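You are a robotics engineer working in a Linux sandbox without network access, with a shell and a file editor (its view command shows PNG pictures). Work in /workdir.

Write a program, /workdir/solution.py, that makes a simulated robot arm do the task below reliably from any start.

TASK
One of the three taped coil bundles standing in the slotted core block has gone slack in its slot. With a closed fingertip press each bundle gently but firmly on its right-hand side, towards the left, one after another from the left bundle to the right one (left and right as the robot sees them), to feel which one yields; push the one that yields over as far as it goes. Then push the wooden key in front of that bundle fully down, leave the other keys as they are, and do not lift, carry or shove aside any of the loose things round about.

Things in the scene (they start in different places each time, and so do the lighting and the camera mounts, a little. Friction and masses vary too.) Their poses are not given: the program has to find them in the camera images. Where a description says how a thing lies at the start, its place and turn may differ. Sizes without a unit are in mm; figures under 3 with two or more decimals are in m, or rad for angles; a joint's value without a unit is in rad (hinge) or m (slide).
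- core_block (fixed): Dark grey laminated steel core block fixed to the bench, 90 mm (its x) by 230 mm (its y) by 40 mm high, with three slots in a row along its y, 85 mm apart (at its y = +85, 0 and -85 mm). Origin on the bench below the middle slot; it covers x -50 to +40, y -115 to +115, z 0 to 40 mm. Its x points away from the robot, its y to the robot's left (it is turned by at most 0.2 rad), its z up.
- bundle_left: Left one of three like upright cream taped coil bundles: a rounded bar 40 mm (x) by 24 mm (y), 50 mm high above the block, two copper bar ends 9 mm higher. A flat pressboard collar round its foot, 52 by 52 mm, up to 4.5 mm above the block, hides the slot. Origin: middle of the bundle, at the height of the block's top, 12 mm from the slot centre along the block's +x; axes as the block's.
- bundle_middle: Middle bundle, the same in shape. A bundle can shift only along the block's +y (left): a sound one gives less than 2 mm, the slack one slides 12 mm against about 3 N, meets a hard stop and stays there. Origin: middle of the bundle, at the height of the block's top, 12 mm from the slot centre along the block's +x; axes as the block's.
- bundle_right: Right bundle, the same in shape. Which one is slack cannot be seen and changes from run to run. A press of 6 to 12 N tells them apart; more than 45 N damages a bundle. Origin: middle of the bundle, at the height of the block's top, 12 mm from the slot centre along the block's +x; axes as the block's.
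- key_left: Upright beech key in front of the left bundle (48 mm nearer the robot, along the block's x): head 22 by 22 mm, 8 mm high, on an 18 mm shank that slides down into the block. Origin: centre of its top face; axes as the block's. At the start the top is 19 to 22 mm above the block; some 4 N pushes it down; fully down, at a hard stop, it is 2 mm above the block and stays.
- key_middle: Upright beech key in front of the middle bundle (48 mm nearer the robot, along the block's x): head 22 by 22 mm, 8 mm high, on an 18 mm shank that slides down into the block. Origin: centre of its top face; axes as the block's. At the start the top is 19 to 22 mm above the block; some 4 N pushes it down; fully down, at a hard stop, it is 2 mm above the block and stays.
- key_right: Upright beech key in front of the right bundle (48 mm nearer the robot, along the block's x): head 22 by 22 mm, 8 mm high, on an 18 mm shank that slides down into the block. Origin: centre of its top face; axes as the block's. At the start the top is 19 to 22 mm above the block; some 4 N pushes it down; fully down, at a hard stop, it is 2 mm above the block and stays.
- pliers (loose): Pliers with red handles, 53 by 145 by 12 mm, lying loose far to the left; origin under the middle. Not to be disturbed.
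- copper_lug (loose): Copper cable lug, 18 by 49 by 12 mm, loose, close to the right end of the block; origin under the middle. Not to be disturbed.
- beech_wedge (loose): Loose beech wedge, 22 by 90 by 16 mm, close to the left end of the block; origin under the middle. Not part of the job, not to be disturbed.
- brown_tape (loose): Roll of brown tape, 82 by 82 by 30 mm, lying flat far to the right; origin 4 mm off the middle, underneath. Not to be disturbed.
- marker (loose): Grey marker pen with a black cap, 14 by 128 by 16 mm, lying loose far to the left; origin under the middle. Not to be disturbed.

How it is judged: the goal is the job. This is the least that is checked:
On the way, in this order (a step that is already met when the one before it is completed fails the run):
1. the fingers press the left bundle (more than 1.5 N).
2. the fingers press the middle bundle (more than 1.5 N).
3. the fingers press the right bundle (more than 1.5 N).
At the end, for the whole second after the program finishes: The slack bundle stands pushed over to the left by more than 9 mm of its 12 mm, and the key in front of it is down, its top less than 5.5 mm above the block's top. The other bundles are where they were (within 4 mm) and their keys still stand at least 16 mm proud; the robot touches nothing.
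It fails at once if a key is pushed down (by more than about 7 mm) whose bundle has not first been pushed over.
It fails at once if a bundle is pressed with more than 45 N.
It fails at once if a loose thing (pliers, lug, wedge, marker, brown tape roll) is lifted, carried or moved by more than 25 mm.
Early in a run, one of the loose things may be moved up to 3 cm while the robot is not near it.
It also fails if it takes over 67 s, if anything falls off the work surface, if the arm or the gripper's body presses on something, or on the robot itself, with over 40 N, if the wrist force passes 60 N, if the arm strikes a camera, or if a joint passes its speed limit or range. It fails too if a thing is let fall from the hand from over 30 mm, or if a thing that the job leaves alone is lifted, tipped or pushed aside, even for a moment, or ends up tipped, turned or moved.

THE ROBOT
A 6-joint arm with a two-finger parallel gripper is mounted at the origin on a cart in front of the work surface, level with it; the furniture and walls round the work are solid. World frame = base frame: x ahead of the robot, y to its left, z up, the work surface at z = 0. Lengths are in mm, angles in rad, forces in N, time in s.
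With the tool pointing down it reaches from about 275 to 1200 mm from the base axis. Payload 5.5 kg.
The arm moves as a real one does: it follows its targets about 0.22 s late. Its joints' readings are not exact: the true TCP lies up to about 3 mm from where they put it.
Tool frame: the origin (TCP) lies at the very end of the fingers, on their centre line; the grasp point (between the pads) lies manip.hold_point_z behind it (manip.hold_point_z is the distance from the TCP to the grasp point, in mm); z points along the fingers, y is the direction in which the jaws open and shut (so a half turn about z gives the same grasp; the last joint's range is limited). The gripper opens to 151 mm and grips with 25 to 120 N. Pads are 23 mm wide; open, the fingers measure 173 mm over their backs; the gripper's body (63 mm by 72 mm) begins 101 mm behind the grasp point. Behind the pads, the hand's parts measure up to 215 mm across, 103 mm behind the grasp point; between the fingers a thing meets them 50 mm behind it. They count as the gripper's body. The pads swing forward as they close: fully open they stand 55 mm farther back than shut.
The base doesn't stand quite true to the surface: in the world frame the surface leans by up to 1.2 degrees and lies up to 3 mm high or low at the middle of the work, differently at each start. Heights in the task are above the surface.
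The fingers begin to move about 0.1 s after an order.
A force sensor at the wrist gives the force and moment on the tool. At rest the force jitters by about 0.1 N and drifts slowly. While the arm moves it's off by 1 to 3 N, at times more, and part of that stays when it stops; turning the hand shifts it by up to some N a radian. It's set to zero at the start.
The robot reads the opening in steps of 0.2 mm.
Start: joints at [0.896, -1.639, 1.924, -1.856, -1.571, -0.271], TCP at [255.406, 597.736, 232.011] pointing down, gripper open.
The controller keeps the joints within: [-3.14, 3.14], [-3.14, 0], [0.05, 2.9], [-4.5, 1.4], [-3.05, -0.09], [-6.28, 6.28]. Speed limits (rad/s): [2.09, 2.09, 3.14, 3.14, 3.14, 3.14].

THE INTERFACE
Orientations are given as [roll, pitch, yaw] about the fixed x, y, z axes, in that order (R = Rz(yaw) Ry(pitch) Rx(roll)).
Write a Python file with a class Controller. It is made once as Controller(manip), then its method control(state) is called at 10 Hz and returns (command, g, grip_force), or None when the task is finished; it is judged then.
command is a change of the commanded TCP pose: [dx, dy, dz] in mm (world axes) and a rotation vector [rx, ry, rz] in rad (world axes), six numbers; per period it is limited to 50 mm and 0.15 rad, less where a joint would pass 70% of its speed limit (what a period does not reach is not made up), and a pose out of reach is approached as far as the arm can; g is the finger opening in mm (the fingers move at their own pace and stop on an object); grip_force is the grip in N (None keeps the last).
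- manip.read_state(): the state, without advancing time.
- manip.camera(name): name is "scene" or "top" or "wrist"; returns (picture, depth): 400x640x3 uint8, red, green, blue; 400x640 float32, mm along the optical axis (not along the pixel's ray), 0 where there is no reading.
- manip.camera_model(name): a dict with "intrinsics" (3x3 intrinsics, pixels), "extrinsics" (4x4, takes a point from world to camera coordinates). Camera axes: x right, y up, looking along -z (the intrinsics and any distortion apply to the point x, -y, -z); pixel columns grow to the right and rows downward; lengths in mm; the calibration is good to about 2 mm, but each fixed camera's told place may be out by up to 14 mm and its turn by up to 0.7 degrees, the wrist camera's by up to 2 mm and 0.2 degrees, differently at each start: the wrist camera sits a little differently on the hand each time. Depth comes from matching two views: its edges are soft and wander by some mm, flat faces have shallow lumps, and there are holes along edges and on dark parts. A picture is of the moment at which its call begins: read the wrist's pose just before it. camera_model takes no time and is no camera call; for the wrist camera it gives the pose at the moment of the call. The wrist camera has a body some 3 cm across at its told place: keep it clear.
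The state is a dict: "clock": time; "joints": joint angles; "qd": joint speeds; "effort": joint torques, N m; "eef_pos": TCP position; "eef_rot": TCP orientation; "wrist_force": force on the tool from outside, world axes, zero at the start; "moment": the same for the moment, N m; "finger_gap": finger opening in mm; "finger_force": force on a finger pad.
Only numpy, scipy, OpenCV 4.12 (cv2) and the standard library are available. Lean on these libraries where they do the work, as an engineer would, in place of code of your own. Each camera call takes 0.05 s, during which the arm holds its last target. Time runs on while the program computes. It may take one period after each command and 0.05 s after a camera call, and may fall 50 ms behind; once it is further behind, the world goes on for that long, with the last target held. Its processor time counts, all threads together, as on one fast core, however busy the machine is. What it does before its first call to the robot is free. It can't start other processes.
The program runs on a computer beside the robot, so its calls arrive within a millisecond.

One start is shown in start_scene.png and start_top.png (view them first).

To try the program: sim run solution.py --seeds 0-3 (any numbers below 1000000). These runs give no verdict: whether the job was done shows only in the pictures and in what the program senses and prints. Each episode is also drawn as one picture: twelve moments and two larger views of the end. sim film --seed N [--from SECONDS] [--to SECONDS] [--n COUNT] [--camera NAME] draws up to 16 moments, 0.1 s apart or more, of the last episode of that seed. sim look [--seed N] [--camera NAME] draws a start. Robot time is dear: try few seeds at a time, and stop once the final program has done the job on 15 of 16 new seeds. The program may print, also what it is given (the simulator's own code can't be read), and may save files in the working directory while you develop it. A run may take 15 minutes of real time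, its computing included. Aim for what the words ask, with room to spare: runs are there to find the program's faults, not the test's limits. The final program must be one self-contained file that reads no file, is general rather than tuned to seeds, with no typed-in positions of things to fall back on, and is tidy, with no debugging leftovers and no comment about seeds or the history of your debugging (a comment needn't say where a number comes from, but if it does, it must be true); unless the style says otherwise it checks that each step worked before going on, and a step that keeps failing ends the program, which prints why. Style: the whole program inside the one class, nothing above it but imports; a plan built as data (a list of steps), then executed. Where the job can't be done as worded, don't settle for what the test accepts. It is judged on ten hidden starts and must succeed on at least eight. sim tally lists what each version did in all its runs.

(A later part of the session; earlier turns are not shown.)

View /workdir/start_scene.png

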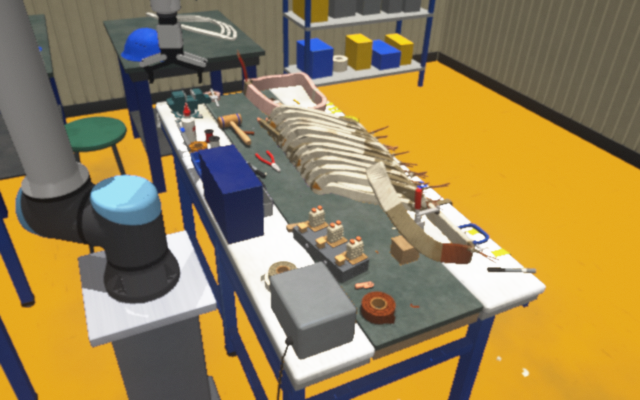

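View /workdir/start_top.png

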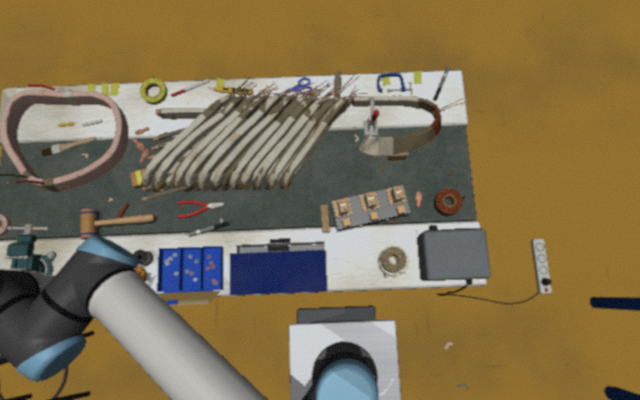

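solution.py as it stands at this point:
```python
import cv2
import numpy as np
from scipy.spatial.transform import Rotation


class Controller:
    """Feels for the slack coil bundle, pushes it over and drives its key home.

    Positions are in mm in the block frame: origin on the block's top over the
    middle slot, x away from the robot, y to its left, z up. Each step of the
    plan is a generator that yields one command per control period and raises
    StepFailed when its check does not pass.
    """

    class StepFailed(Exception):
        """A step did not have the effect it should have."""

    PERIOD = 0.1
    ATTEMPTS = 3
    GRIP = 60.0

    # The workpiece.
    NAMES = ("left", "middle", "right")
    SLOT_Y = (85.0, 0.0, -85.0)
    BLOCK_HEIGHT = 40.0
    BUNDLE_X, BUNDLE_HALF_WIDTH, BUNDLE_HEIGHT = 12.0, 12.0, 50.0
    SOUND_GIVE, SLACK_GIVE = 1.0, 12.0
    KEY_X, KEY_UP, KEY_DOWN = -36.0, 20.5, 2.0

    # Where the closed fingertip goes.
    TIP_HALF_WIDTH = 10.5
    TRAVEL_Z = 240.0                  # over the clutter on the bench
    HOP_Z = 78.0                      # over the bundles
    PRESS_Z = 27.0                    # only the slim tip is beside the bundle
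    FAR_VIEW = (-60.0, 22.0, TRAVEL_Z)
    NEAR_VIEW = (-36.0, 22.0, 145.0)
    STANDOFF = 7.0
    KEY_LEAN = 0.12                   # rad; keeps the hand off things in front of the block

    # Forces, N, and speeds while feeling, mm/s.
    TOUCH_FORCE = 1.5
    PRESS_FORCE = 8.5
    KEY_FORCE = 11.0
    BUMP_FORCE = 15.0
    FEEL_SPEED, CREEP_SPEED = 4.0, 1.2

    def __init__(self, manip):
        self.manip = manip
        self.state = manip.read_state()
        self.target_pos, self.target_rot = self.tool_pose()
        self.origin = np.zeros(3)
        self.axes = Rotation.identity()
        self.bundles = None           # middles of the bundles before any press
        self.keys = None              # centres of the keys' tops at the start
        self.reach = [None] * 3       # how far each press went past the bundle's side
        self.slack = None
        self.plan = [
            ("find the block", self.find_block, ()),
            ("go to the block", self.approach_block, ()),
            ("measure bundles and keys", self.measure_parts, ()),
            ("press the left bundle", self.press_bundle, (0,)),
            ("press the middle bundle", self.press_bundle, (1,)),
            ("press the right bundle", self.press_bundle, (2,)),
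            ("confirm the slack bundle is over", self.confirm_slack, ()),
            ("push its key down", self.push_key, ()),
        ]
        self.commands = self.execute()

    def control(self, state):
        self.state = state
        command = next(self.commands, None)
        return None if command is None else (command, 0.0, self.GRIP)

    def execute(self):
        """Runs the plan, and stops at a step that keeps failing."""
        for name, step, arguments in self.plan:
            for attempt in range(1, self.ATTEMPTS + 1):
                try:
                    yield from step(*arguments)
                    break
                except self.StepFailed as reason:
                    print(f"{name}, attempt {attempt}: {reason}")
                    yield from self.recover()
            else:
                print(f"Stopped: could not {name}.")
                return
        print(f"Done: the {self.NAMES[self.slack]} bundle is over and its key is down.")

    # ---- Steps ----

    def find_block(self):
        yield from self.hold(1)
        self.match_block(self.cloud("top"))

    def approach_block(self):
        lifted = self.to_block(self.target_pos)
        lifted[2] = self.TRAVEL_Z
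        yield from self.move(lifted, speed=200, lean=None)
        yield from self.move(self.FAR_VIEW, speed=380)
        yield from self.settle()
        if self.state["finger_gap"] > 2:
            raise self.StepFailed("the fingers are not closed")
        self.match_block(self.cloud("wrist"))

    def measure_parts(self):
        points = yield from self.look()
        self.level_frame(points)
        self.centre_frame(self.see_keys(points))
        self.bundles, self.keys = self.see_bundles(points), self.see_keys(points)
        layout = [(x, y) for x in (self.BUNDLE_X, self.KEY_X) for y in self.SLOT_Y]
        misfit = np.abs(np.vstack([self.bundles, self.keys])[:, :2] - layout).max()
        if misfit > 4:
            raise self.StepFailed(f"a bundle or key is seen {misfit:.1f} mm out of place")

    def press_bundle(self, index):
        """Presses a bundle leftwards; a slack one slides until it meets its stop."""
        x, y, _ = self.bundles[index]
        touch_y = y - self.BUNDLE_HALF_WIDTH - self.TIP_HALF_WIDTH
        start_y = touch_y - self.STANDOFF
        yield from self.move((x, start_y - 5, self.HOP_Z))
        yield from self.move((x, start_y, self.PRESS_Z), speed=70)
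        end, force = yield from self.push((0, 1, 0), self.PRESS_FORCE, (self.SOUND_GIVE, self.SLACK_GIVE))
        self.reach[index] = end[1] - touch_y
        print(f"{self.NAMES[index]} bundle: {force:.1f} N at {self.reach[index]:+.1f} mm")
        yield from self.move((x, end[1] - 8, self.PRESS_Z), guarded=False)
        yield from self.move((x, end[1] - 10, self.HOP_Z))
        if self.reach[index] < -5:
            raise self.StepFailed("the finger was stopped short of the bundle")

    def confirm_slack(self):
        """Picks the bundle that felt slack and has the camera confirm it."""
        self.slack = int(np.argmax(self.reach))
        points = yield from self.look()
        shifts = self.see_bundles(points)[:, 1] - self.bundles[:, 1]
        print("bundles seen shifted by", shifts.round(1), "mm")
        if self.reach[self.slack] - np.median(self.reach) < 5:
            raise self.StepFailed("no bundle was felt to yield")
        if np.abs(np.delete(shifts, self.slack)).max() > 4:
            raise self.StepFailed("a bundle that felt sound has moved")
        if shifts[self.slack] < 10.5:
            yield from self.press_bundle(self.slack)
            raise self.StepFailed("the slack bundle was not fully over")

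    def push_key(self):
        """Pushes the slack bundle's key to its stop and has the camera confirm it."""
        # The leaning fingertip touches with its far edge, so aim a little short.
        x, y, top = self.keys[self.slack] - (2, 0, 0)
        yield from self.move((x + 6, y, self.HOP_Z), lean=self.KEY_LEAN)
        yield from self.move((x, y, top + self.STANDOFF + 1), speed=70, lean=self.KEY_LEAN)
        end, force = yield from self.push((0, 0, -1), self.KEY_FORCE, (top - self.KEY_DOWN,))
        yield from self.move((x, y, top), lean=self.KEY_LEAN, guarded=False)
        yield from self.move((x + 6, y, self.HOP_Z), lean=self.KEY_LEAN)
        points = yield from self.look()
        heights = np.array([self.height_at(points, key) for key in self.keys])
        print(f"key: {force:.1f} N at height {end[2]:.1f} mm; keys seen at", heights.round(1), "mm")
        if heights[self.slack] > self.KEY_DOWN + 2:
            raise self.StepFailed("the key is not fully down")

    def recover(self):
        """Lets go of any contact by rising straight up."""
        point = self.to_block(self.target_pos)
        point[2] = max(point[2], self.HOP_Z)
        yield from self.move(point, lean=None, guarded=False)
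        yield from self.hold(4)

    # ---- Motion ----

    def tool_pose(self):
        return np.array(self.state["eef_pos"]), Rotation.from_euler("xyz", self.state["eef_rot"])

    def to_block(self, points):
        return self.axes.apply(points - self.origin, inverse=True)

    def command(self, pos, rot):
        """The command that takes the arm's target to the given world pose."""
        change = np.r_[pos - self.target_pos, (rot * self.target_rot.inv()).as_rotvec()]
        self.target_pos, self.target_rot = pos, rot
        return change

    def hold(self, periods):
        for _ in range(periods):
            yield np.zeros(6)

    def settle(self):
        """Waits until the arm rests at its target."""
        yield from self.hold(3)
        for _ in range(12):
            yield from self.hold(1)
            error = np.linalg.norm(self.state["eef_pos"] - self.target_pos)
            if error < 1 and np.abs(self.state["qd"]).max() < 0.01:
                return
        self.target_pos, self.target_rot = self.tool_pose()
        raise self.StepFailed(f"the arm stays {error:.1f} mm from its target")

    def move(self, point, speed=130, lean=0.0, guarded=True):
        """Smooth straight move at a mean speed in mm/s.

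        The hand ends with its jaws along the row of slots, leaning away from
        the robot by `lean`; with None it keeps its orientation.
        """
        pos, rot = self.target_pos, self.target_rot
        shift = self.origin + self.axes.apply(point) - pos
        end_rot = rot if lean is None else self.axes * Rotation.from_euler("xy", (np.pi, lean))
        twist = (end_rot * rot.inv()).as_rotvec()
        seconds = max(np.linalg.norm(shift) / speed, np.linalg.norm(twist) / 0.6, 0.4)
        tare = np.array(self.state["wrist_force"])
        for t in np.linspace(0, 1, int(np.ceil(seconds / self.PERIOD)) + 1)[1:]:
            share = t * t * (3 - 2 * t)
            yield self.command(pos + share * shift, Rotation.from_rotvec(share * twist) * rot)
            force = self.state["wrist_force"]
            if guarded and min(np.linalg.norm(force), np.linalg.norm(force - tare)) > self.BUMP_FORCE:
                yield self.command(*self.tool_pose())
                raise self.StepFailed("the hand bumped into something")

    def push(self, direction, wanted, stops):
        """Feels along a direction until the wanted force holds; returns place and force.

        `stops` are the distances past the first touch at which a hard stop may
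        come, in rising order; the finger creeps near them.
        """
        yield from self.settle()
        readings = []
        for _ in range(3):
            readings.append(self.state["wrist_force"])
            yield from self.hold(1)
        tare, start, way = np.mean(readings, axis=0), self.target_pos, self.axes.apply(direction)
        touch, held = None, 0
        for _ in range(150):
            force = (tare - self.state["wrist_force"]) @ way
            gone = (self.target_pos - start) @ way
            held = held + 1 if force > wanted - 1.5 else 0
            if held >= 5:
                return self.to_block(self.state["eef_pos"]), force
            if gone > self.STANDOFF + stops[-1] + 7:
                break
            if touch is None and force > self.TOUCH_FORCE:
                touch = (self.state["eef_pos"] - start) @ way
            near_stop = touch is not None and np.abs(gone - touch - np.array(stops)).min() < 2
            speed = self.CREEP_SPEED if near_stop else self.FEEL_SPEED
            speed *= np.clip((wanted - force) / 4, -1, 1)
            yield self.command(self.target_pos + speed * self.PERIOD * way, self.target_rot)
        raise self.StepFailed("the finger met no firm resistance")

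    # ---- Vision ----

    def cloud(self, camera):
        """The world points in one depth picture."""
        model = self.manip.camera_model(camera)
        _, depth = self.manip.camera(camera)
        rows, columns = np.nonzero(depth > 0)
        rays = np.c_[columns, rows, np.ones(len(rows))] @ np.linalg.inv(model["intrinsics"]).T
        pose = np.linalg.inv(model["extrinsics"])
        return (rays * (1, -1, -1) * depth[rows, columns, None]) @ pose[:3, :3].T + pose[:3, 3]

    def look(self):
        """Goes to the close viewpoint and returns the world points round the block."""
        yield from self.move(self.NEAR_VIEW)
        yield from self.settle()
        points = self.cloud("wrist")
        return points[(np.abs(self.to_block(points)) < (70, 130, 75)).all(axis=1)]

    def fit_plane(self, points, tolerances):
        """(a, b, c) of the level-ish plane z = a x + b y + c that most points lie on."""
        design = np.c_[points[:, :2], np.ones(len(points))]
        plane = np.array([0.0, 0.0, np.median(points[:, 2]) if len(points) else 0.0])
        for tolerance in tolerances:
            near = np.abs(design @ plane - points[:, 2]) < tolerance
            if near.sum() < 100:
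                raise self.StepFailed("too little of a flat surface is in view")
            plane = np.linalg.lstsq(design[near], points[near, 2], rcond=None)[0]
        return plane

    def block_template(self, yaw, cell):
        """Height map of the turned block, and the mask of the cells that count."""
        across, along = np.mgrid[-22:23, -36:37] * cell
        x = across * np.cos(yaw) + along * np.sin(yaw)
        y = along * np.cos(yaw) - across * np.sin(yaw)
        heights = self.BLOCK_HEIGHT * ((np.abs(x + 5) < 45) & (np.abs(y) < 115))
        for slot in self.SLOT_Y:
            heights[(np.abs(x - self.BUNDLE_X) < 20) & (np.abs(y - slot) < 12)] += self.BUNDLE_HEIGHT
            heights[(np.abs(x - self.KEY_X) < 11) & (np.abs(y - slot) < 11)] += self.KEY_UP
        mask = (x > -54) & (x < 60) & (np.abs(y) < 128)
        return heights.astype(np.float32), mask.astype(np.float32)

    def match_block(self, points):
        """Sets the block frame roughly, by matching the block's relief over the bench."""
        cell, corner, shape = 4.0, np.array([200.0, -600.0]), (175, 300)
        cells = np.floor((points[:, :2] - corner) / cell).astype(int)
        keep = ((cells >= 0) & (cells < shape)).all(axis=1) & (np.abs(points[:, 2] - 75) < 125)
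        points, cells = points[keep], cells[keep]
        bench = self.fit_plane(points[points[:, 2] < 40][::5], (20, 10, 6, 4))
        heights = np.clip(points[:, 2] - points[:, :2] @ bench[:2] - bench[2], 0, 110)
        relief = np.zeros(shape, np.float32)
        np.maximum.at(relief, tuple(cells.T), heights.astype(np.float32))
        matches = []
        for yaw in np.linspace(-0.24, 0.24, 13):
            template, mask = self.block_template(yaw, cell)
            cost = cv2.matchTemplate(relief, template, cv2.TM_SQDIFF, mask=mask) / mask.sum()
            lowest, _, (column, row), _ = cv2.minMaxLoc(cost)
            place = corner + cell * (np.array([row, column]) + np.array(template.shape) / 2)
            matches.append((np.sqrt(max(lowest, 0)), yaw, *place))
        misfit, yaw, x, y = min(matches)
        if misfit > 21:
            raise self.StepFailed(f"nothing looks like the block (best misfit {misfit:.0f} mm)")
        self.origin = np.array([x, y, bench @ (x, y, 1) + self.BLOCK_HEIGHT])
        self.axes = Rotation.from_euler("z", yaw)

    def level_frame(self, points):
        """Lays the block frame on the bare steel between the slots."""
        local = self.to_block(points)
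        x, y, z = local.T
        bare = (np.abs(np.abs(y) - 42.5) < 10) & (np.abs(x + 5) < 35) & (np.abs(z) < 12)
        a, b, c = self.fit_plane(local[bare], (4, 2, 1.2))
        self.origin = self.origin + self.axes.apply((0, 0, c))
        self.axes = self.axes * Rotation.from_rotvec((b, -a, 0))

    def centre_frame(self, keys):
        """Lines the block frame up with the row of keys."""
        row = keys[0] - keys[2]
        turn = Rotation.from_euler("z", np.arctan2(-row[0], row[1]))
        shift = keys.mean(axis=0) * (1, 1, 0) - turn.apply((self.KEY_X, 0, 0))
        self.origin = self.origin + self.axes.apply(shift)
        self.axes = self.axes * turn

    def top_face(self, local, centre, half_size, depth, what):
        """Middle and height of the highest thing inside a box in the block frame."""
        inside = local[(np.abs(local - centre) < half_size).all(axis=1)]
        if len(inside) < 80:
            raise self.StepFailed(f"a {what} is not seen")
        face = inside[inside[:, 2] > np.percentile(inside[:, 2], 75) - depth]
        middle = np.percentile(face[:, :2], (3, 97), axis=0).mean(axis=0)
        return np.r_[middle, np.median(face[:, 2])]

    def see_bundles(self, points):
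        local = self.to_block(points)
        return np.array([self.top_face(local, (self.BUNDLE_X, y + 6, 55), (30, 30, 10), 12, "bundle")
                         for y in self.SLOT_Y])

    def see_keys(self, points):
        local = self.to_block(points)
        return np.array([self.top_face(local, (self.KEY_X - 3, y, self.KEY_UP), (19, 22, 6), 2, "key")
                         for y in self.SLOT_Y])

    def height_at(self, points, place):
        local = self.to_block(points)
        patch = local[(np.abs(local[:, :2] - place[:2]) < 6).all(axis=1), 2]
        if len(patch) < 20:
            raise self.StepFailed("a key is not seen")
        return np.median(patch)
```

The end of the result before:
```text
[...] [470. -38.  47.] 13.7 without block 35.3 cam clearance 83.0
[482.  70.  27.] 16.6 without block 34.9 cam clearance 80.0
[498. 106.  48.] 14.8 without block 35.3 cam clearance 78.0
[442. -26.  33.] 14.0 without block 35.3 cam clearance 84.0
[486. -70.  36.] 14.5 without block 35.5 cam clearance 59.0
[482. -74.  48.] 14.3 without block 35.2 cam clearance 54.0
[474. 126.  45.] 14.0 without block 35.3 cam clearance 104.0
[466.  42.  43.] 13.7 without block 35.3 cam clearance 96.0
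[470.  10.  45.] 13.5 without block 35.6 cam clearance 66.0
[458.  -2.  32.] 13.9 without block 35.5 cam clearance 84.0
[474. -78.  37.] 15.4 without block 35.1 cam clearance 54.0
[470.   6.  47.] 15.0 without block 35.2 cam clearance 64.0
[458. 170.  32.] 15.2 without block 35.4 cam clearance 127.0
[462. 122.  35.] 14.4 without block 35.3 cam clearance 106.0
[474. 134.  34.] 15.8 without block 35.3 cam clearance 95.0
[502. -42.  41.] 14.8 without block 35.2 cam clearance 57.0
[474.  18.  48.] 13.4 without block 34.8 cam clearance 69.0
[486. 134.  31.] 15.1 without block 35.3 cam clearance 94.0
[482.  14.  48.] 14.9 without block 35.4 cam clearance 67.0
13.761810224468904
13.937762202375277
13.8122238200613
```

```bash
cd /workdir; python3 - <<'E'
s=open('solution.py').read()
def rep(a,b):
    global s
    assert s.count(a)==1,a
    s=s.replace(a,b)
rep('misfit > 21','misfit > 25')
rep('STANDOFF = 7.0','STANDOFF = 8.0')
rep('''        x, y, _ = self.bundles[index]
''','''        x, y = self.BUNDLE_X, self.SLOT_Y[index]
''')
rep('shifts[self.slack] < 10.5','shifts[self.slack] < self.SLACK_GIVE - 2')
rep('top + self.STANDOFF + 1)','top + self.STANDOFF)')
rep('''        self.target_pos, self.target_rot = self.tool_pose()
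        self.origin = np.zeros(3)
''','''        self.target_pos, self.target_rot = self.tool_pose()   # commanded pose, in the world
        self.origin = np.zeros(3)     # the block frame, in the world
''')
open('solution.py','w').write(s)
E
sim run solution.py --seeds 100-103; sim run solution.py --seeds 104-107
```

```text
seed 100: ran (47.17 s, 1.22 s of it while the program computed)
  peaks (forces smoothed over 0.04 s; joint_speed as a share of its limit): {'wrist_N': 15.12, 'joint_speed': 0.39}
  printed:
    left bundle: 8.9 N at +12.5 mm
    middle bundle: 8.9 N at +1.1 mm
    right bundle: 9.1 N at +0.7 mm
    bundles seen shifted by [11.6  0.9  0.6] mm
    key: 12.8 N at height 0.7 mm; keys seen at [ 2.3 19.8 20.5] mm
    Done: the left bundle is over and its key is down.
seed 101: ran (45.96 s, 0.71 s of it while the program computed)
  peaks (forces smoothed over 0.04 s; joint_speed as a share of its limit): {'wrist_N': 15.22, 'joint_speed': 0.52}
  printed:
    left bundle: 9.1 N at +12.4 mm
    middle bundle: 8.9 N at +0.9 mm
    right bundle: 8.9 N at +0.6 mm
    bundles seen shifted by [11.8  1.   1. ] mm
    key: 13.1 N at height 1.0 mm; keys seen at [ 2.3 20.1 21. ] mm
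    Done: the left bundle is over and its key is down.
seed 102: ran (45.84 s, 1.29 s of it while the program computed)
  peaks (forces smoothed over 0.04 s; joint_speed as a share of its limit): {'wrist_N': 15.01, 'joint_speed': 0.49}
  printed:
    left bundle: 9.0 N at +12.5 mm
    middle bundle: 8.9 N at +1.0 mm
    right bundle: 9.1 N at +0.7 mm
    bundles seen shifted by [11.3  1.   0.7] mm
    key: 12.7 N at height 4.1 mm; keys seen at [ 2.  19.8 19.5] mm
    Done: the left bundle is over and its key is down.
seed 103: ran (49.78 s, 0.73 s of it while the program computed)
  peaks (forces smoothed over 0.04 s; joint_speed as a share of its limit): {'wrist_N': 14.86, 'joint_speed': 0.62}
  printed:
    go to the block, attempt 1: the arm stays 13.3 mm from its target
    left bundle: 9.0 N at +2.4 mm
    middle bundle: 9.0 N at +2.1 mm
    right bundle: 9.0 N at +13.0 mm
    bundles seen shifted by [ 1.   0.6 11.6] mm
    key: 12.2 N at height 2.9 mm; keys seen at [19.4 19.9  1.9] mm
    Done: the right bundle is over and its key is down.
seed 100 drawn, picture: /workdir/pics/film_38_100.png
seed 101 drawn, picture: /workdir/pics/film_38_101.png
seed 102 drawn, picture: /workdir/pics/film_38_102.png
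seed 103 drawn, picture: /workdir/pics/film_38_103.png
4 run
seed 104: ran (47.18 s, 1.72 s of it while the program computed)
  peaks (forces smoothed over 0.04 s; joint_speed as a share of its limit): {'wrist_N': 14.83, 'joint_speed': 0.37}
  printed:
    left bundle: 9.0 N at +12.1 mm
    middle bundle: 8.9 N at +0.7 mm
    right bundle: 9.1 N at +0.4 mm
    bundles seen shifted by [11.8  0.7  0.7] mm
    key: 13.0 N at height 1.6 mm; keys seen at [ 1.8 19.7 20.3] mm
    Done: the left bundle is over and its key is down.
seed 105: ran (48.11 s, 2.26 s of it while the program computed)
  peaks (forces smoothed over 0.04 s; joint_speed as a share of its limit): {'wrist_N': 15.05, 'joint_speed': 0.35}
  printed:
    left bundle: 9.0 N at +2.9 mm
    middle bundle: 9.0 N at +13.9 mm
    right bundle: 9.0 N at +2.4 mm
    bundles seen shifted by [ 1.  12.3  0.9] mm
    key: 12.8 N at height 2.3 mm; keys seen at [20.6  1.9 19.6] mm
    Done: the middle bundle is over and its key is down.
seed 106: ran (49.1 s, 1.35 s of it while the program computed)
  peaks (forces smoothed over 0.04 s; joint_speed as a share of its limit): {'wrist_N': 15.2, 'joint_speed': 0.63}
  printed:
    go to the block, attempt 1: the arm stays 15.2 mm from its target
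    left bundle: 9.0 N at +12.2 mm
    middle bundle: 9.1 N at +0.7 mm
    right bundle: 9.0 N at +0.4 mm
    bundles seen shifted by [11.5  0.8  0.9] mm
    key: 12.3 N at height 2.0 mm; keys seen at [ 1.9 20.4 19.9] mm
    Done: the left bundle is over and its key is down.
seed 107: ran (45.61 s, 1.56 s of it while the program computed)
  peaks (forces smoothed over 0.04 s; joint_speed as a share of its limit): {'wrist_N': 15.11, 'joint_speed': 0.58}
  printed:
    left bundle: 9.1 N at +1.3 mm
    middle bundle: 9.0 N at +0.9 mm
    right bundle: 9.3 N at +11.8 mm
    bundles seen shifted by [ 0.7  1.2 11.5] mm
    key: 12.3 N at height 4.8 mm; keys seen at [21.2 21.7  2. ] mm
    Done: the right bundle is over and its key is down.
seed 104 drawn, picture: /workdir/pics/film_42_104.png
seed 105 drawn, picture: /workdir/pics/film_42_105.png
seed 106 drawn, picture: /workdir/pics/film_42_106.png
seed 107 drawn, picture: /workdir/pics/film_42_107.png
4 run
```

```bash
cd /workdir; sed -i 's/self.FAR_VIEW, speed=380/self.FAR_VIEW, speed=280/' solution.py; for r in 200-203 204-207; do sim run solution.py --seeds $r | grep -v -E 'printed|drawn'; done
```

```text
seed 200: ran (46.52 s, 1.97 s of it while the program computed)
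  peaks (forces smoothed over 0.04 s; joint_speed as a share of its limit): {'wrist_N': 15.19, 'joint_speed': 0.47}
    left bundle: 8.9 N at +0.6 mm
    middle bundle: 9.0 N at +0.3 mm
    right bundle: 9.1 N at +11.3 mm
    bundles seen shifted by [ 0.9  0.9 12. ] mm
    key: 12.8 N at height 3.6 mm; keys seen at [20.8 20.6  2. ] mm
    Done: the right bundle is over and its key is down.
seed 201: ran (46.48 s, 1.62 s of it while the program computed)
  peaks (forces smoothed over 0.04 s; joint_speed as a share of its limit): {'wrist_N': 15.13, 'joint_speed': 0.43}
    left bundle: 8.9 N at +1.6 mm
    middle bundle: 8.9 N at +12.5 mm
    right bundle: 9.0 N at +1.0 mm
    bundles seen shifted by [ 0.9 11.7  0.7] mm
    key: 13.1 N at height 3.0 mm; keys seen at [21.2  2.3 20.7] mm
    Done: the middle bundle is over and its key is down.
seed 202: ran (47.08 s, 2.83 s of it while the program computed)
  peaks (forces smoothed over 0.04 s; joint_speed as a share of its limit): {'wrist_N': 15.27, 'joint_speed': 0.48}
    left bundle: 9.0 N at +0.5 mm
    middle bundle: 9.1 N at +0.2 mm
    right bundle: 9.1 N at +11.1 mm
    bundles seen shifted by [ 0.7  0.8 11.7] mm
    key: 13.1 N at height 3.8 mm; keys seen at [21.  19.3  2. ] mm
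    Done: the right bundle is over and its key is down.
seed 203: ran (46.45 s, 2.3 s of it while the program computed)
  peaks (forces smoothed over 0.04 s; joint_speed as a share of its limit): {'wrist_N': 15.06, 'joint_speed': 0.47}
    left bundle: 9.0 N at +1.6 mm
    middle bundle: 9.0 N at +12.5 mm
    right bundle: 9.0 N at +0.9 mm
    bundles seen shifted by [ 1.  12.3  0.8] mm
    key: 12.7 N at height 4.5 mm; keys seen at [21.9  2.  19.9] mm
    Done: the middle bundle is over and its key is down.
4 run
seed 204: ran (45.84 s, 1.69 s of it while the program computed)
  peaks (forces smoothed over 0.04 s; joint_speed as a share of its limit): {'wrist_N': 15.38, 'joint_speed': 0.39}
    left bundle: 9.1 N at +0.5 mm
    middle bundle: 9.1 N at +11.5 mm
    right bundle: 9.0 N at -0.0 mm
    bundles seen shifted by [ 0.7 12.2  0.5] mm
    key: 12.1 N at height 3.3 mm; keys seen at [21.6  2.  21.6] mm
    Done: the middle bundle is over and its key is down.
seed 205: ran (47.6 s, 3.15 s of it while the program computed)
  peaks (forces smoothed over 0.04 s; joint_speed as a share of its limit): {'wrist_N': 15.01, 'joint_speed': 0.49}
    left bundle: 8.9 N at +0.5 mm
    middle bundle: 8.9 N at +11.4 mm
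    right bundle: 9.1 N at -0.1 mm
    bundles seen shifted by [ 0.7 11.7  1. ] mm
    key: 12.1 N at height 1.8 mm; keys seen at [21.1  1.8 19.5] mm
    Done: the middle bundle is over and its key is down.
seed 206: ran (47.1 s, 2.15 s of it while the program computed)
  peaks (forces smoothed over 0.04 s; joint_speed as a share of its limit): {'wrist_N': 15.12, 'joint_speed': 0.5}
    left bundle: 8.9 N at +1.1 mm
    middle bundle: 9.1 N at +0.8 mm
    right bundle: 9.0 N at +11.7 mm
    bundles seen shifted by [ 0.9  1.  11.9] mm
    key: 12.5 N at height 3.6 mm; keys seen at [20.6 21.5  2. ] mm
    Done: the right bundle is over and its key is down.
seed 207: ran (46.57 s, 2.32 s of it while the program computed)
  peaks (forces smoothed over 0.04 s; joint_speed as a share of its limit): {'wrist_N': 14.92, 'joint_speed': 0.49}
    left bundle: 9.0 N at +0.1 mm
    middle bundle: 9.1 N at +11.0 mm
    right bundle: 9.0 N at -0.5 mm
    bundles seen shifted by [ 0.8 12.   0.6] mm
    key: 12.9 N at height 2.2 mm; keys seen at [21.5  2.  21. ] mm
    Done: the middle bundle is over and its key is down.
4 run
```

```bash
cd /workdir; for r in 208-211 212-215; do sim run solution.py --seeds $r | grep -v -E 'printed'; done; sim tally
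```

```text
seed 208: ran (47.33 s, 1.18 s of it while the program computed)
  peaks (forces smoothed over 0.04 s; joint_speed as a share of its limit): {'wrist_N': 15.18, 'joint_speed': 0.45}
    left bundle: 9.0 N at +13.6 mm
    middle bundle: 8.9 N at +2.1 mm
    right bundle: 8.8 N at +1.8 mm
    bundles seen shifted by [11.7  1.   0.6] mm
    key: 12.3 N at height 1.9 mm; keys seen at [ 2.  21.8 20.2] mm
    Done: the left bundle is over and its key is down.
seed 209: ran (46.91 s, 1.66 s of it while the program computed)
  peaks (forces smoothed over 0.04 s; joint_speed as a share of its limit): {'wrist_N': 15.04, 'joint_speed': 0.47}
    left bundle: 9.1 N at +0.7 mm
    middle bundle: 9.1 N at +0.4 mm
    right bundle: 9.0 N at +11.3 mm
    bundles seen shifted by [ 0.7  0.9 12.2] mm
    key: 12.2 N at height 1.6 mm; keys seen at [21.5 21.7  1.8] mm
    Done: the right bundle is over and its key is down.
seed 210: ran (46.46 s, 0.71 s of it while the program computed)
  peaks (forces smoothed over 0.04 s; joint_speed as a share of its limit): {'wrist_N': 15.24, 'joint_speed': 0.45}
    left bundle: 8.8 N at +13.0 mm
    middle bundle: 9.0 N at +1.5 mm
    right bundle: 9.0 N at +1.2 mm
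    bundles seen shifted by [12.   1.1  1.1] mm
    key: 13.1 N at height 1.6 mm; keys seen at [ 1.9 19.  21.3] mm
    Done: the left bundle is over and its key is down.
seed 211: ran (45.3 s, 1.05 s of it while the program computed)
  peaks (forces smoothed over 0.04 s; joint_speed as a share of its limit): {'wrist_N': 15.14, 'joint_speed': 0.51}
    left bundle: 8.9 N at +1.0 mm
    middle bundle: 9.1 N at +11.9 mm
    right bundle: 9.2 N at +0.4 mm
    bundles seen shifted by [ 0.8 11.7  0.6] mm
    key: 12.3 N at height 2.6 mm; keys seen at [18.9  2.2 22. ] mm
    Done: the middle bundle is over and its key is down.
seed 208 drawn, picture: /workdir/pics/film_54_208.png
seed 209 drawn, picture: /workdir/pics/film_54_209.png
seed 210 drawn, picture: /workdir/pics/film_54_210.png
seed 211 drawn, picture: /workdir/pics/film_54_211.png
4 run
seed 212: ran (45.29 s, 0.44 s of it while the program computed)
  peaks (forces smoothed over 0.04 s; joint_speed as a share of its limit): {'wrist_N': 14.85, 'joint_speed': 0.5}
    left bundle: 9.1 N at +11.5 mm
    middle bundle: 9.1 N at +0.0 mm
    right bundle: 9.0 N at -0.2 mm
    bundles seen shifted by [11.3  0.7  1. ] mm
    key: 12.7 N at height 0.8 mm; keys seen at [ 2.1 20.3 18.9] mm
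    Done: the left bundle is over and its key is down.
seed 213: ran (45.42 s, 0.67 s of it while the program computed)
  peaks (forces smoothed over 0.04 s; joint_speed as a share of its limit): {'wrist_N': 15.44, 'joint_speed': 0.46}
    left bundle: 8.9 N at +1.5 mm
    middle bundle: 8.9 N at +12.4 mm
    right bundle: 8.7 N at +0.9 mm
    bundles seen shifted by [ 0.9 11.7  0.5] mm
    key: 12.7 N at height 2.2 mm; keys seen at [21.6  2.1 19.4] mm
    Done: the middle bundle is over and its key is down.
seed 214: ran (45.38 s, 0.73 s of it while the program computed)
  peaks (forces smoothed over 0.04 s; joint_speed as a share of its limit): {'wrist_N': 15.55, 'joint_speed': 0.5}
    left bundle: 8.9 N at +1.7 mm
    middle bundle: 9.1 N at +12.6 mm
    right bundle: 9.1 N at +1.1 mm
    bundles seen shifted by [ 0.7 11.9  1.2] mm
    key: 13.0 N at height 2.7 mm; keys seen at [21.2  2.2 20.2] mm
    Done: the middle bundle is over and its key is down.
seed 215: ran (45.83 s, 0.58 s of it while the program computed)
  peaks (forces smoothed over 0.04 s; joint_speed as a share of its limit): {'wrist_N': 15.12, 'joint_speed': 0.52}
    left bundle: 9.3 N at +11.9 mm
    middle bundle: 9.3 N at +0.5 mm
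    right bundle: 9.1 N at +0.2 mm
    bundles seen shifted by [11.7  0.8  0.7] mm
    key: 12.0 N at height 2.2 mm; keys seen at [ 2.  19.4 19.9] mm
    Done: the left bundle is over and its key is down.
seed 212 drawn, picture: /workdir/pics/film_58_212.png
seed 213 drawn, picture: /workdir/pics/film_58_213.png
seed 214 drawn, picture: /workdir/pics/film_58_214.png
seed 215 drawn, picture: /workdir/pics/film_58_215.png
4 run
version 1, probe0.py: 4 runs, on seeds 0-3; peak wrist force 0 N, highest fall 0 mm, largest shift of a thing to be left alone 0 mm
version 2, probe1.py: 2 runs, on seeds 2-3; peak wrist force 2 N, highest fall 0 mm, largest shift of a thing to be left alone 0 mm
version 3, dbg.py: 1 runs, on seeds 2; peak wrist force 31 N, highest fall 0 mm, largest shift of a thing to be left alone 0 mm
version 4, snap.py: 24 runs, on seeds 0-23; peak wrist force 0 N, highest fall 0 mm, largest shift of a thing to be left alone 0 mm
version 5, dbg.py: 3 runs, on seeds 0-1,7; peak wrist force 15 N, highest fall 0 mm, largest shift of a thing to be left alone 0 mm
version 6, solution.py: 8 runs, on seeds 100-107; peak wrist force 15 N, highest fall 0 mm, largest shift of a thing to be left alone 0 mm
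version 7, solution.py as it stands: 16 runs, on seeds 200-215; peak wrist force 16 N, highest fall 0 mm, largest shift of a thing to be left alone 0 mm
```

View /workdir/pics/film_54_209.png

```bash
cd /workdir; rm -f probe0.py probe1.py snap.py dbg.py dbg_tail.py v?.py off.py pl.py an.py a.png b.png; rm -rf d __pycache__; sed -n 1,250p solution.py
```

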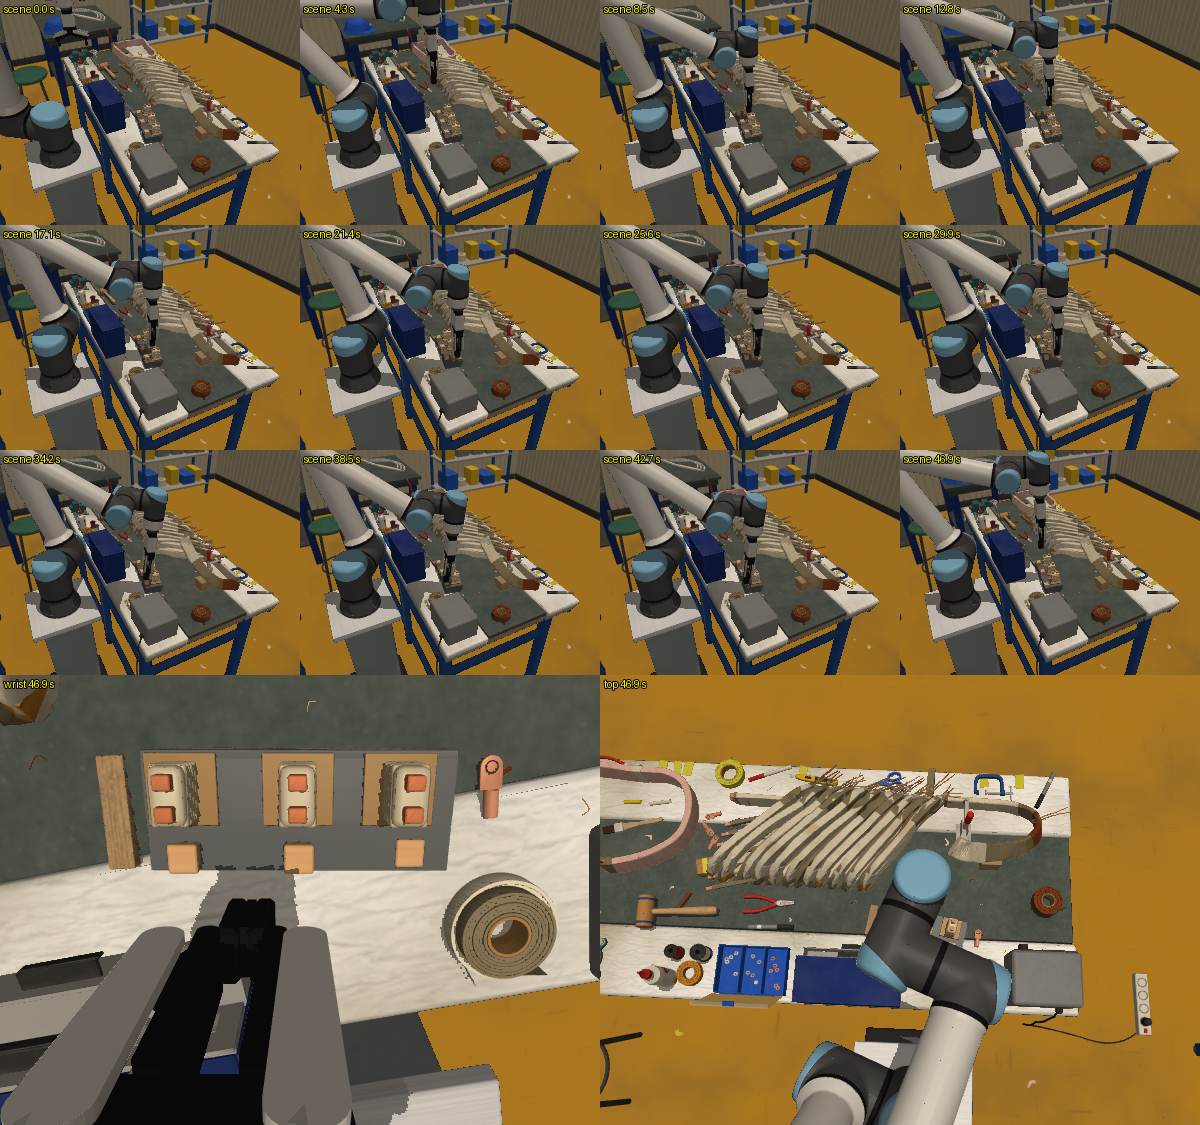

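```text
import cv2
import numpy as np
from scipy.spatial.transform import Rotation


class Controller:
    """Feels for the slack coil bundle, pushes it over and drives its key home.

    Positions are in mm in the block frame: origin on the block's top over the
    middle slot, x away from the robot, y to its left, z up. Each step of the
    plan is a generator that yields one command per control period and raises
    StepFailed when its check does not pass.
    """

    class StepFailed(Exception):
        """A step did not have the effect it should have."""

    PERIOD = 0.1
    ATTEMPTS = 3
    GRIP = 60.0

    # The workpiece.
    NAMES = ("left", "middle", "right")
    SLOT_Y = (85.0, 0.0, -85.0)
    BLOCK_HEIGHT = 40.0
    BUNDLE_X, BUNDLE_HALF_WIDTH, BUNDLE_HEIGHT = 12.0, 12.0, 50.0
    SOUND_GIVE, SLACK_GIVE = 1.0, 12.0
    KEY_X, KEY_UP, KEY_DOWN = -36.0, 20.5, 2.0

    # Where the closed fingertip goes.
    TIP_HALF_WIDTH = 10.5
    TRAVEL_Z = 240.0                  # over the clutter on the bench
    HOP_Z = 78.0                      # over the bundles
    PRESS_Z = 27.0                    # only the slim tip is beside the bundle
    FAR_VIEW = (-60.0, 22.0, TRAVEL_Z)
    NEAR_VIEW = (-36.0, 22.0, 145.0)
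    STANDOFF = 8.0
    KEY_LEAN = 0.12                   # rad; keeps the hand off things in front of the block

    # Forces, N, and speeds while feeling, mm/s.
    TOUCH_FORCE = 1.5
    PRESS_FORCE = 8.5
    KEY_FORCE = 11.0
    BUMP_FORCE = 15.0
    FEEL_SPEED, CREEP_SPEED = 4.0, 1.2

    def __init__(self, manip):
        self.manip = manip
        self.state = manip.read_state()
        self.target_pos, self.target_rot = self.tool_pose()   # commanded pose, in the world
        self.origin = np.zeros(3)     # the block frame, in the world
        self.axes = Rotation.identity()
        self.bundles = None           # middles of the bundles before any press
        self.keys = None              # centres of the keys' tops at the start
        self.reach = [None] * 3       # how far each press went past the bundle's side
        self.slack = None
        self.plan = [
            ("find the block", self.find_block, ()),
            ("go to the block", self.approach_block, ()),
            ("measure bundles and keys", self.measure_parts, ()),
            ("press the left bundle", self.press_bundle, (0,)),
            ("press the middle bundle", self.press_bundle, (1,)),
            ("press the right bundle", self.press_bundle, (2,)),
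            ("confirm the slack bundle is over", self.confirm_slack, ()),
            ("push its key down", self.push_key, ()),
        ]
        self.commands = self.execute()

    def control(self, state):
        self.state = state
        command = next(self.commands, None)
        return None if command is None else (command, 0.0, self.GRIP)

    def execute(self):
        """Runs the plan, and stops at a step that keeps failing."""
        for name, step, arguments in self.plan:
            for attempt in range(1, self.ATTEMPTS + 1):
                try:
                    yield from step(*arguments)
                    break
                except self.StepFailed as reason:
                    print(f"{name}, attempt {attempt}: {reason}")
                    yield from self.recover()
            else:
                print(f"Stopped: could not {name}.")
                return
        print(f"Done: the {self.NAMES[self.slack]} bundle is over and its key is down.")

    # ---- Steps ----

    def find_block(self):
        yield from self.hold(1)
        self.match_block(self.cloud("top"))

    def approach_block(self):
        lifted = self.to_block(self.target_pos)
        lifted[2] = self.TRAVEL_Z
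        yield from self.move(lifted, speed=200, lean=None)
        yield from self.move(self.FAR_VIEW, speed=280)
        yield from self.settle()
        if self.state["finger_gap"] > 2:
            raise self.StepFailed("the fingers are not closed")
        self.match_block(self.cloud("wrist"))

    def measure_parts(self):
        points = yield from self.look()
        self.level_frame(points)
        self.centre_frame(self.see_keys(points))
        self.bundles, self.keys = self.see_bundles(points), self.see_keys(points)
        layout = [(x, y) for x in (self.BUNDLE_X, self.KEY_X) for y in self.SLOT_Y]
        misfit = np.abs(np.vstack([self.bundles, self.keys])[:, :2] - layout).max()
        if misfit > 4:
            raise self.StepFailed(f"a bundle or key is seen {misfit:.1f} mm out of place")

    def press_bundle(self, index):
        """Presses a bundle leftwards; a slack one slides until it meets its stop."""
        x, y = self.BUNDLE_X, self.SLOT_Y[index]
        touch_y = y - self.BUNDLE_HALF_WIDTH - self.TIP_HALF_WIDTH
        start_y = touch_y - self.STANDOFF
        yield from self.move((x, start_y - 5, self.HOP_Z))
        yield from self.move((x, start_y, self.PRESS_Z), speed=70)
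        end, force = yield from self.push((0, 1, 0), self.PRESS_FORCE, (self.SOUND_GIVE, self.SLACK_GIVE))
        self.reach[index] = end[1] - touch_y
        print(f"{self.NAMES[index]} bundle: {force:.1f} N at {self.reach[index]:+.1f} mm")
        yield from self.move((x, end[1] - 8, self.PRESS_Z), guarded=False)
        yield from self.move((x, end[1] - 10, self.HOP_Z))
        if self.reach[index] < -5:
            raise self.StepFailed("the finger was stopped short of the bundle")

    def confirm_slack(self):
        """Picks the bundle that felt slack and has the camera confirm it."""
        self.slack = int(np.argmax(self.reach))
        points = yield from self.look()
        shifts = self.see_bundles(points)[:, 1] - self.bundles[:, 1]
        print("bundles seen shifted by", shifts.round(1), "mm")
        if self.reach[self.slack] - np.median(self.reach) < 5:
            raise self.StepFailed("no bundle was felt to yield")
        if np.abs(np.delete(shifts, self.slack)).max() > 4:
            raise self.StepFailed("a bundle that felt sound has moved")
        if shifts[self.slack] < self.SLACK_GIVE - 2:
            yield from self.press_bundle(self.slack)
            raise self.StepFailed("the slack bundle was not fully over")

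    def push_key(self):
        """Pushes the slack bundle's key to its stop and has the camera confirm it."""
        # The leaning fingertip touches with its far edge, so aim a little short.
        x, y, top = self.keys[self.slack] - (2, 0, 0)
        yield from self.move((x + 6, y, self.HOP_Z), lean=self.KEY_LEAN)
        yield from self.move((x, y, top + self.STANDOFF), speed=70, lean=self.KEY_LEAN)
        end, force = yield from self.push((0, 0, -1), self.KEY_FORCE, (top - self.KEY_DOWN,))
        yield from self.move((x, y, top), lean=self.KEY_LEAN, guarded=False)
        yield from self.move((x + 6, y, self.HOP_Z), lean=self.KEY_LEAN)
        points = yield from self.look()
        heights = np.array([self.height_at(points, key) for key in self.keys])
        print(f"key: {force:.1f} N at height {end[2]:.1f} mm; keys seen at", heights.round(1), "mm")
        if heights[self.slack] > self.KEY_DOWN + 2:
            raise self.StepFailed("the key is not fully down")

    def recover(self):
        """Lets go of any contact by rising straight up."""
        point = self.to_block(self.target_pos)
        point[2] = max(point[2], self.HOP_Z)
        yield from self.move(point, lean=None, guarded=False)
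        yield from self.hold(4)

    # ---- Motion ----

    def tool_pose(self):
        return np.array(self.state["eef_pos"]), Rotation.from_euler("xyz", self.state["eef_rot"])

    def to_block(self, points):
        return self.axes.apply(points - self.origin, inverse=True)

    def command(self, pos, rot):
        """The command that takes the arm's target to the given world pose."""
        change = np.r_[pos - self.target_pos, (rot * self.target_rot.inv()).as_rotvec()]
        self.target_pos, self.target_rot = pos, rot
        return change

    def hold(self, periods):
        for _ in range(periods):
            yield np.zeros(6)

    def settle(self):
        """Waits until the arm rests at its target."""
        yield from self.hold(3)
        for _ in range(12):
            yield from self.hold(1)
            error = np.linalg.norm(self.state["eef_pos"] - self.target_pos)
            if error < 1 and np.abs(self.state["qd"]).max() < 0.01:
                return
        self.target_pos, self.target_rot = self.tool_pose()
        raise self.StepFailed(f"the arm stays {error:.1f} mm from its target")

    def move(self, point, speed=130, lean=0.0, guarded=True):
        """Smooth straight move at a mean speed in mm/s.

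        The hand ends with its jaws along the row of slots, leaning away from
        the robot by `lean`; with None it keeps its orientation.
        """
        pos, rot = self.target_pos, self.target_rot
        shift = self.origin + self.axes.apply(point) - pos
        end_rot = rot if lean is None else self.axes * Rotation.from_euler("xy", (np.pi, lean))
        twist = (end_rot * rot.inv()).as_rotvec()
        seconds = max(np.linalg.norm(shift) / speed, np.linalg.norm(twist) / 0.6, 0.4)
        tare = np.array(self.state["wrist_force"])
        for t in np.linspace(0, 1, int(np.ceil(seconds / self.PERIOD)) + 1)[1:]:
            share = t * t * (3 - 2 * t)
            yield self.command(pos + share * shift, Rotation.from_rotvec(share * twist) * rot)
            force = self.state["wrist_force"]
            if guarded and min(np.linalg.norm(force), np.linalg.norm(force - tare)) > self.BUMP_FORCE:
                yield self.command(*self.tool_pose())
                raise self.StepFailed("the hand bumped into something")

    def push(self, direction, wanted, stops):
        """Feels along a direction until the wanted force holds; returns place and force.

        `stops` are the distances past the first touch at which a hard stop may
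        come, in rising order; the finger creeps near them.
        """
        yield from self.settle()
        readings = []
        for _ in range(3):
            readings.append(self.state["wrist_force"])
            yield from self.hold(1)
        tare, start, way = np.mean(readings, axis=0), self.target_pos, self.axes.apply(direction)
        touch, held = None, 0
        for _ in range(150):
            force = (tare - self.state["wrist_force"]) @ way
            gone = (self.target_pos - start) @ way
            held = held + 1 if force > wanted - 1.5 else 0
            if held >= 5:
                return self.to_block(self.state["eef_pos"]), force
            if gone > self.STANDOFF + stops[-1] + 7:
                break
            if touch is None and force > self.TOUCH_FORCE:
                touch = (self.state["eef_pos"] - start) @ way
            near_stop = touch is not None and np.abs(gone - touch - np.array(stops)).min() < 2
            speed = self.CREEP_SPEED if near_stop else self.FEEL_SPEED
            speed *= np.clip((wanted - force) / 4, -1, 1)
            yield self.command(self.target_pos + speed * self.PERIOD * way, self.target_rot)
        raise self.StepFailed("the finger met no firm resistance")

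    # ---- Vision ----

    def cloud(self, camera):
        """The world points in one depth picture."""
        model = self.manip.camera_model(camera)
        _, depth = self.manip.camera(camera)
        rows, columns = np.nonzero(depth > 0)
```

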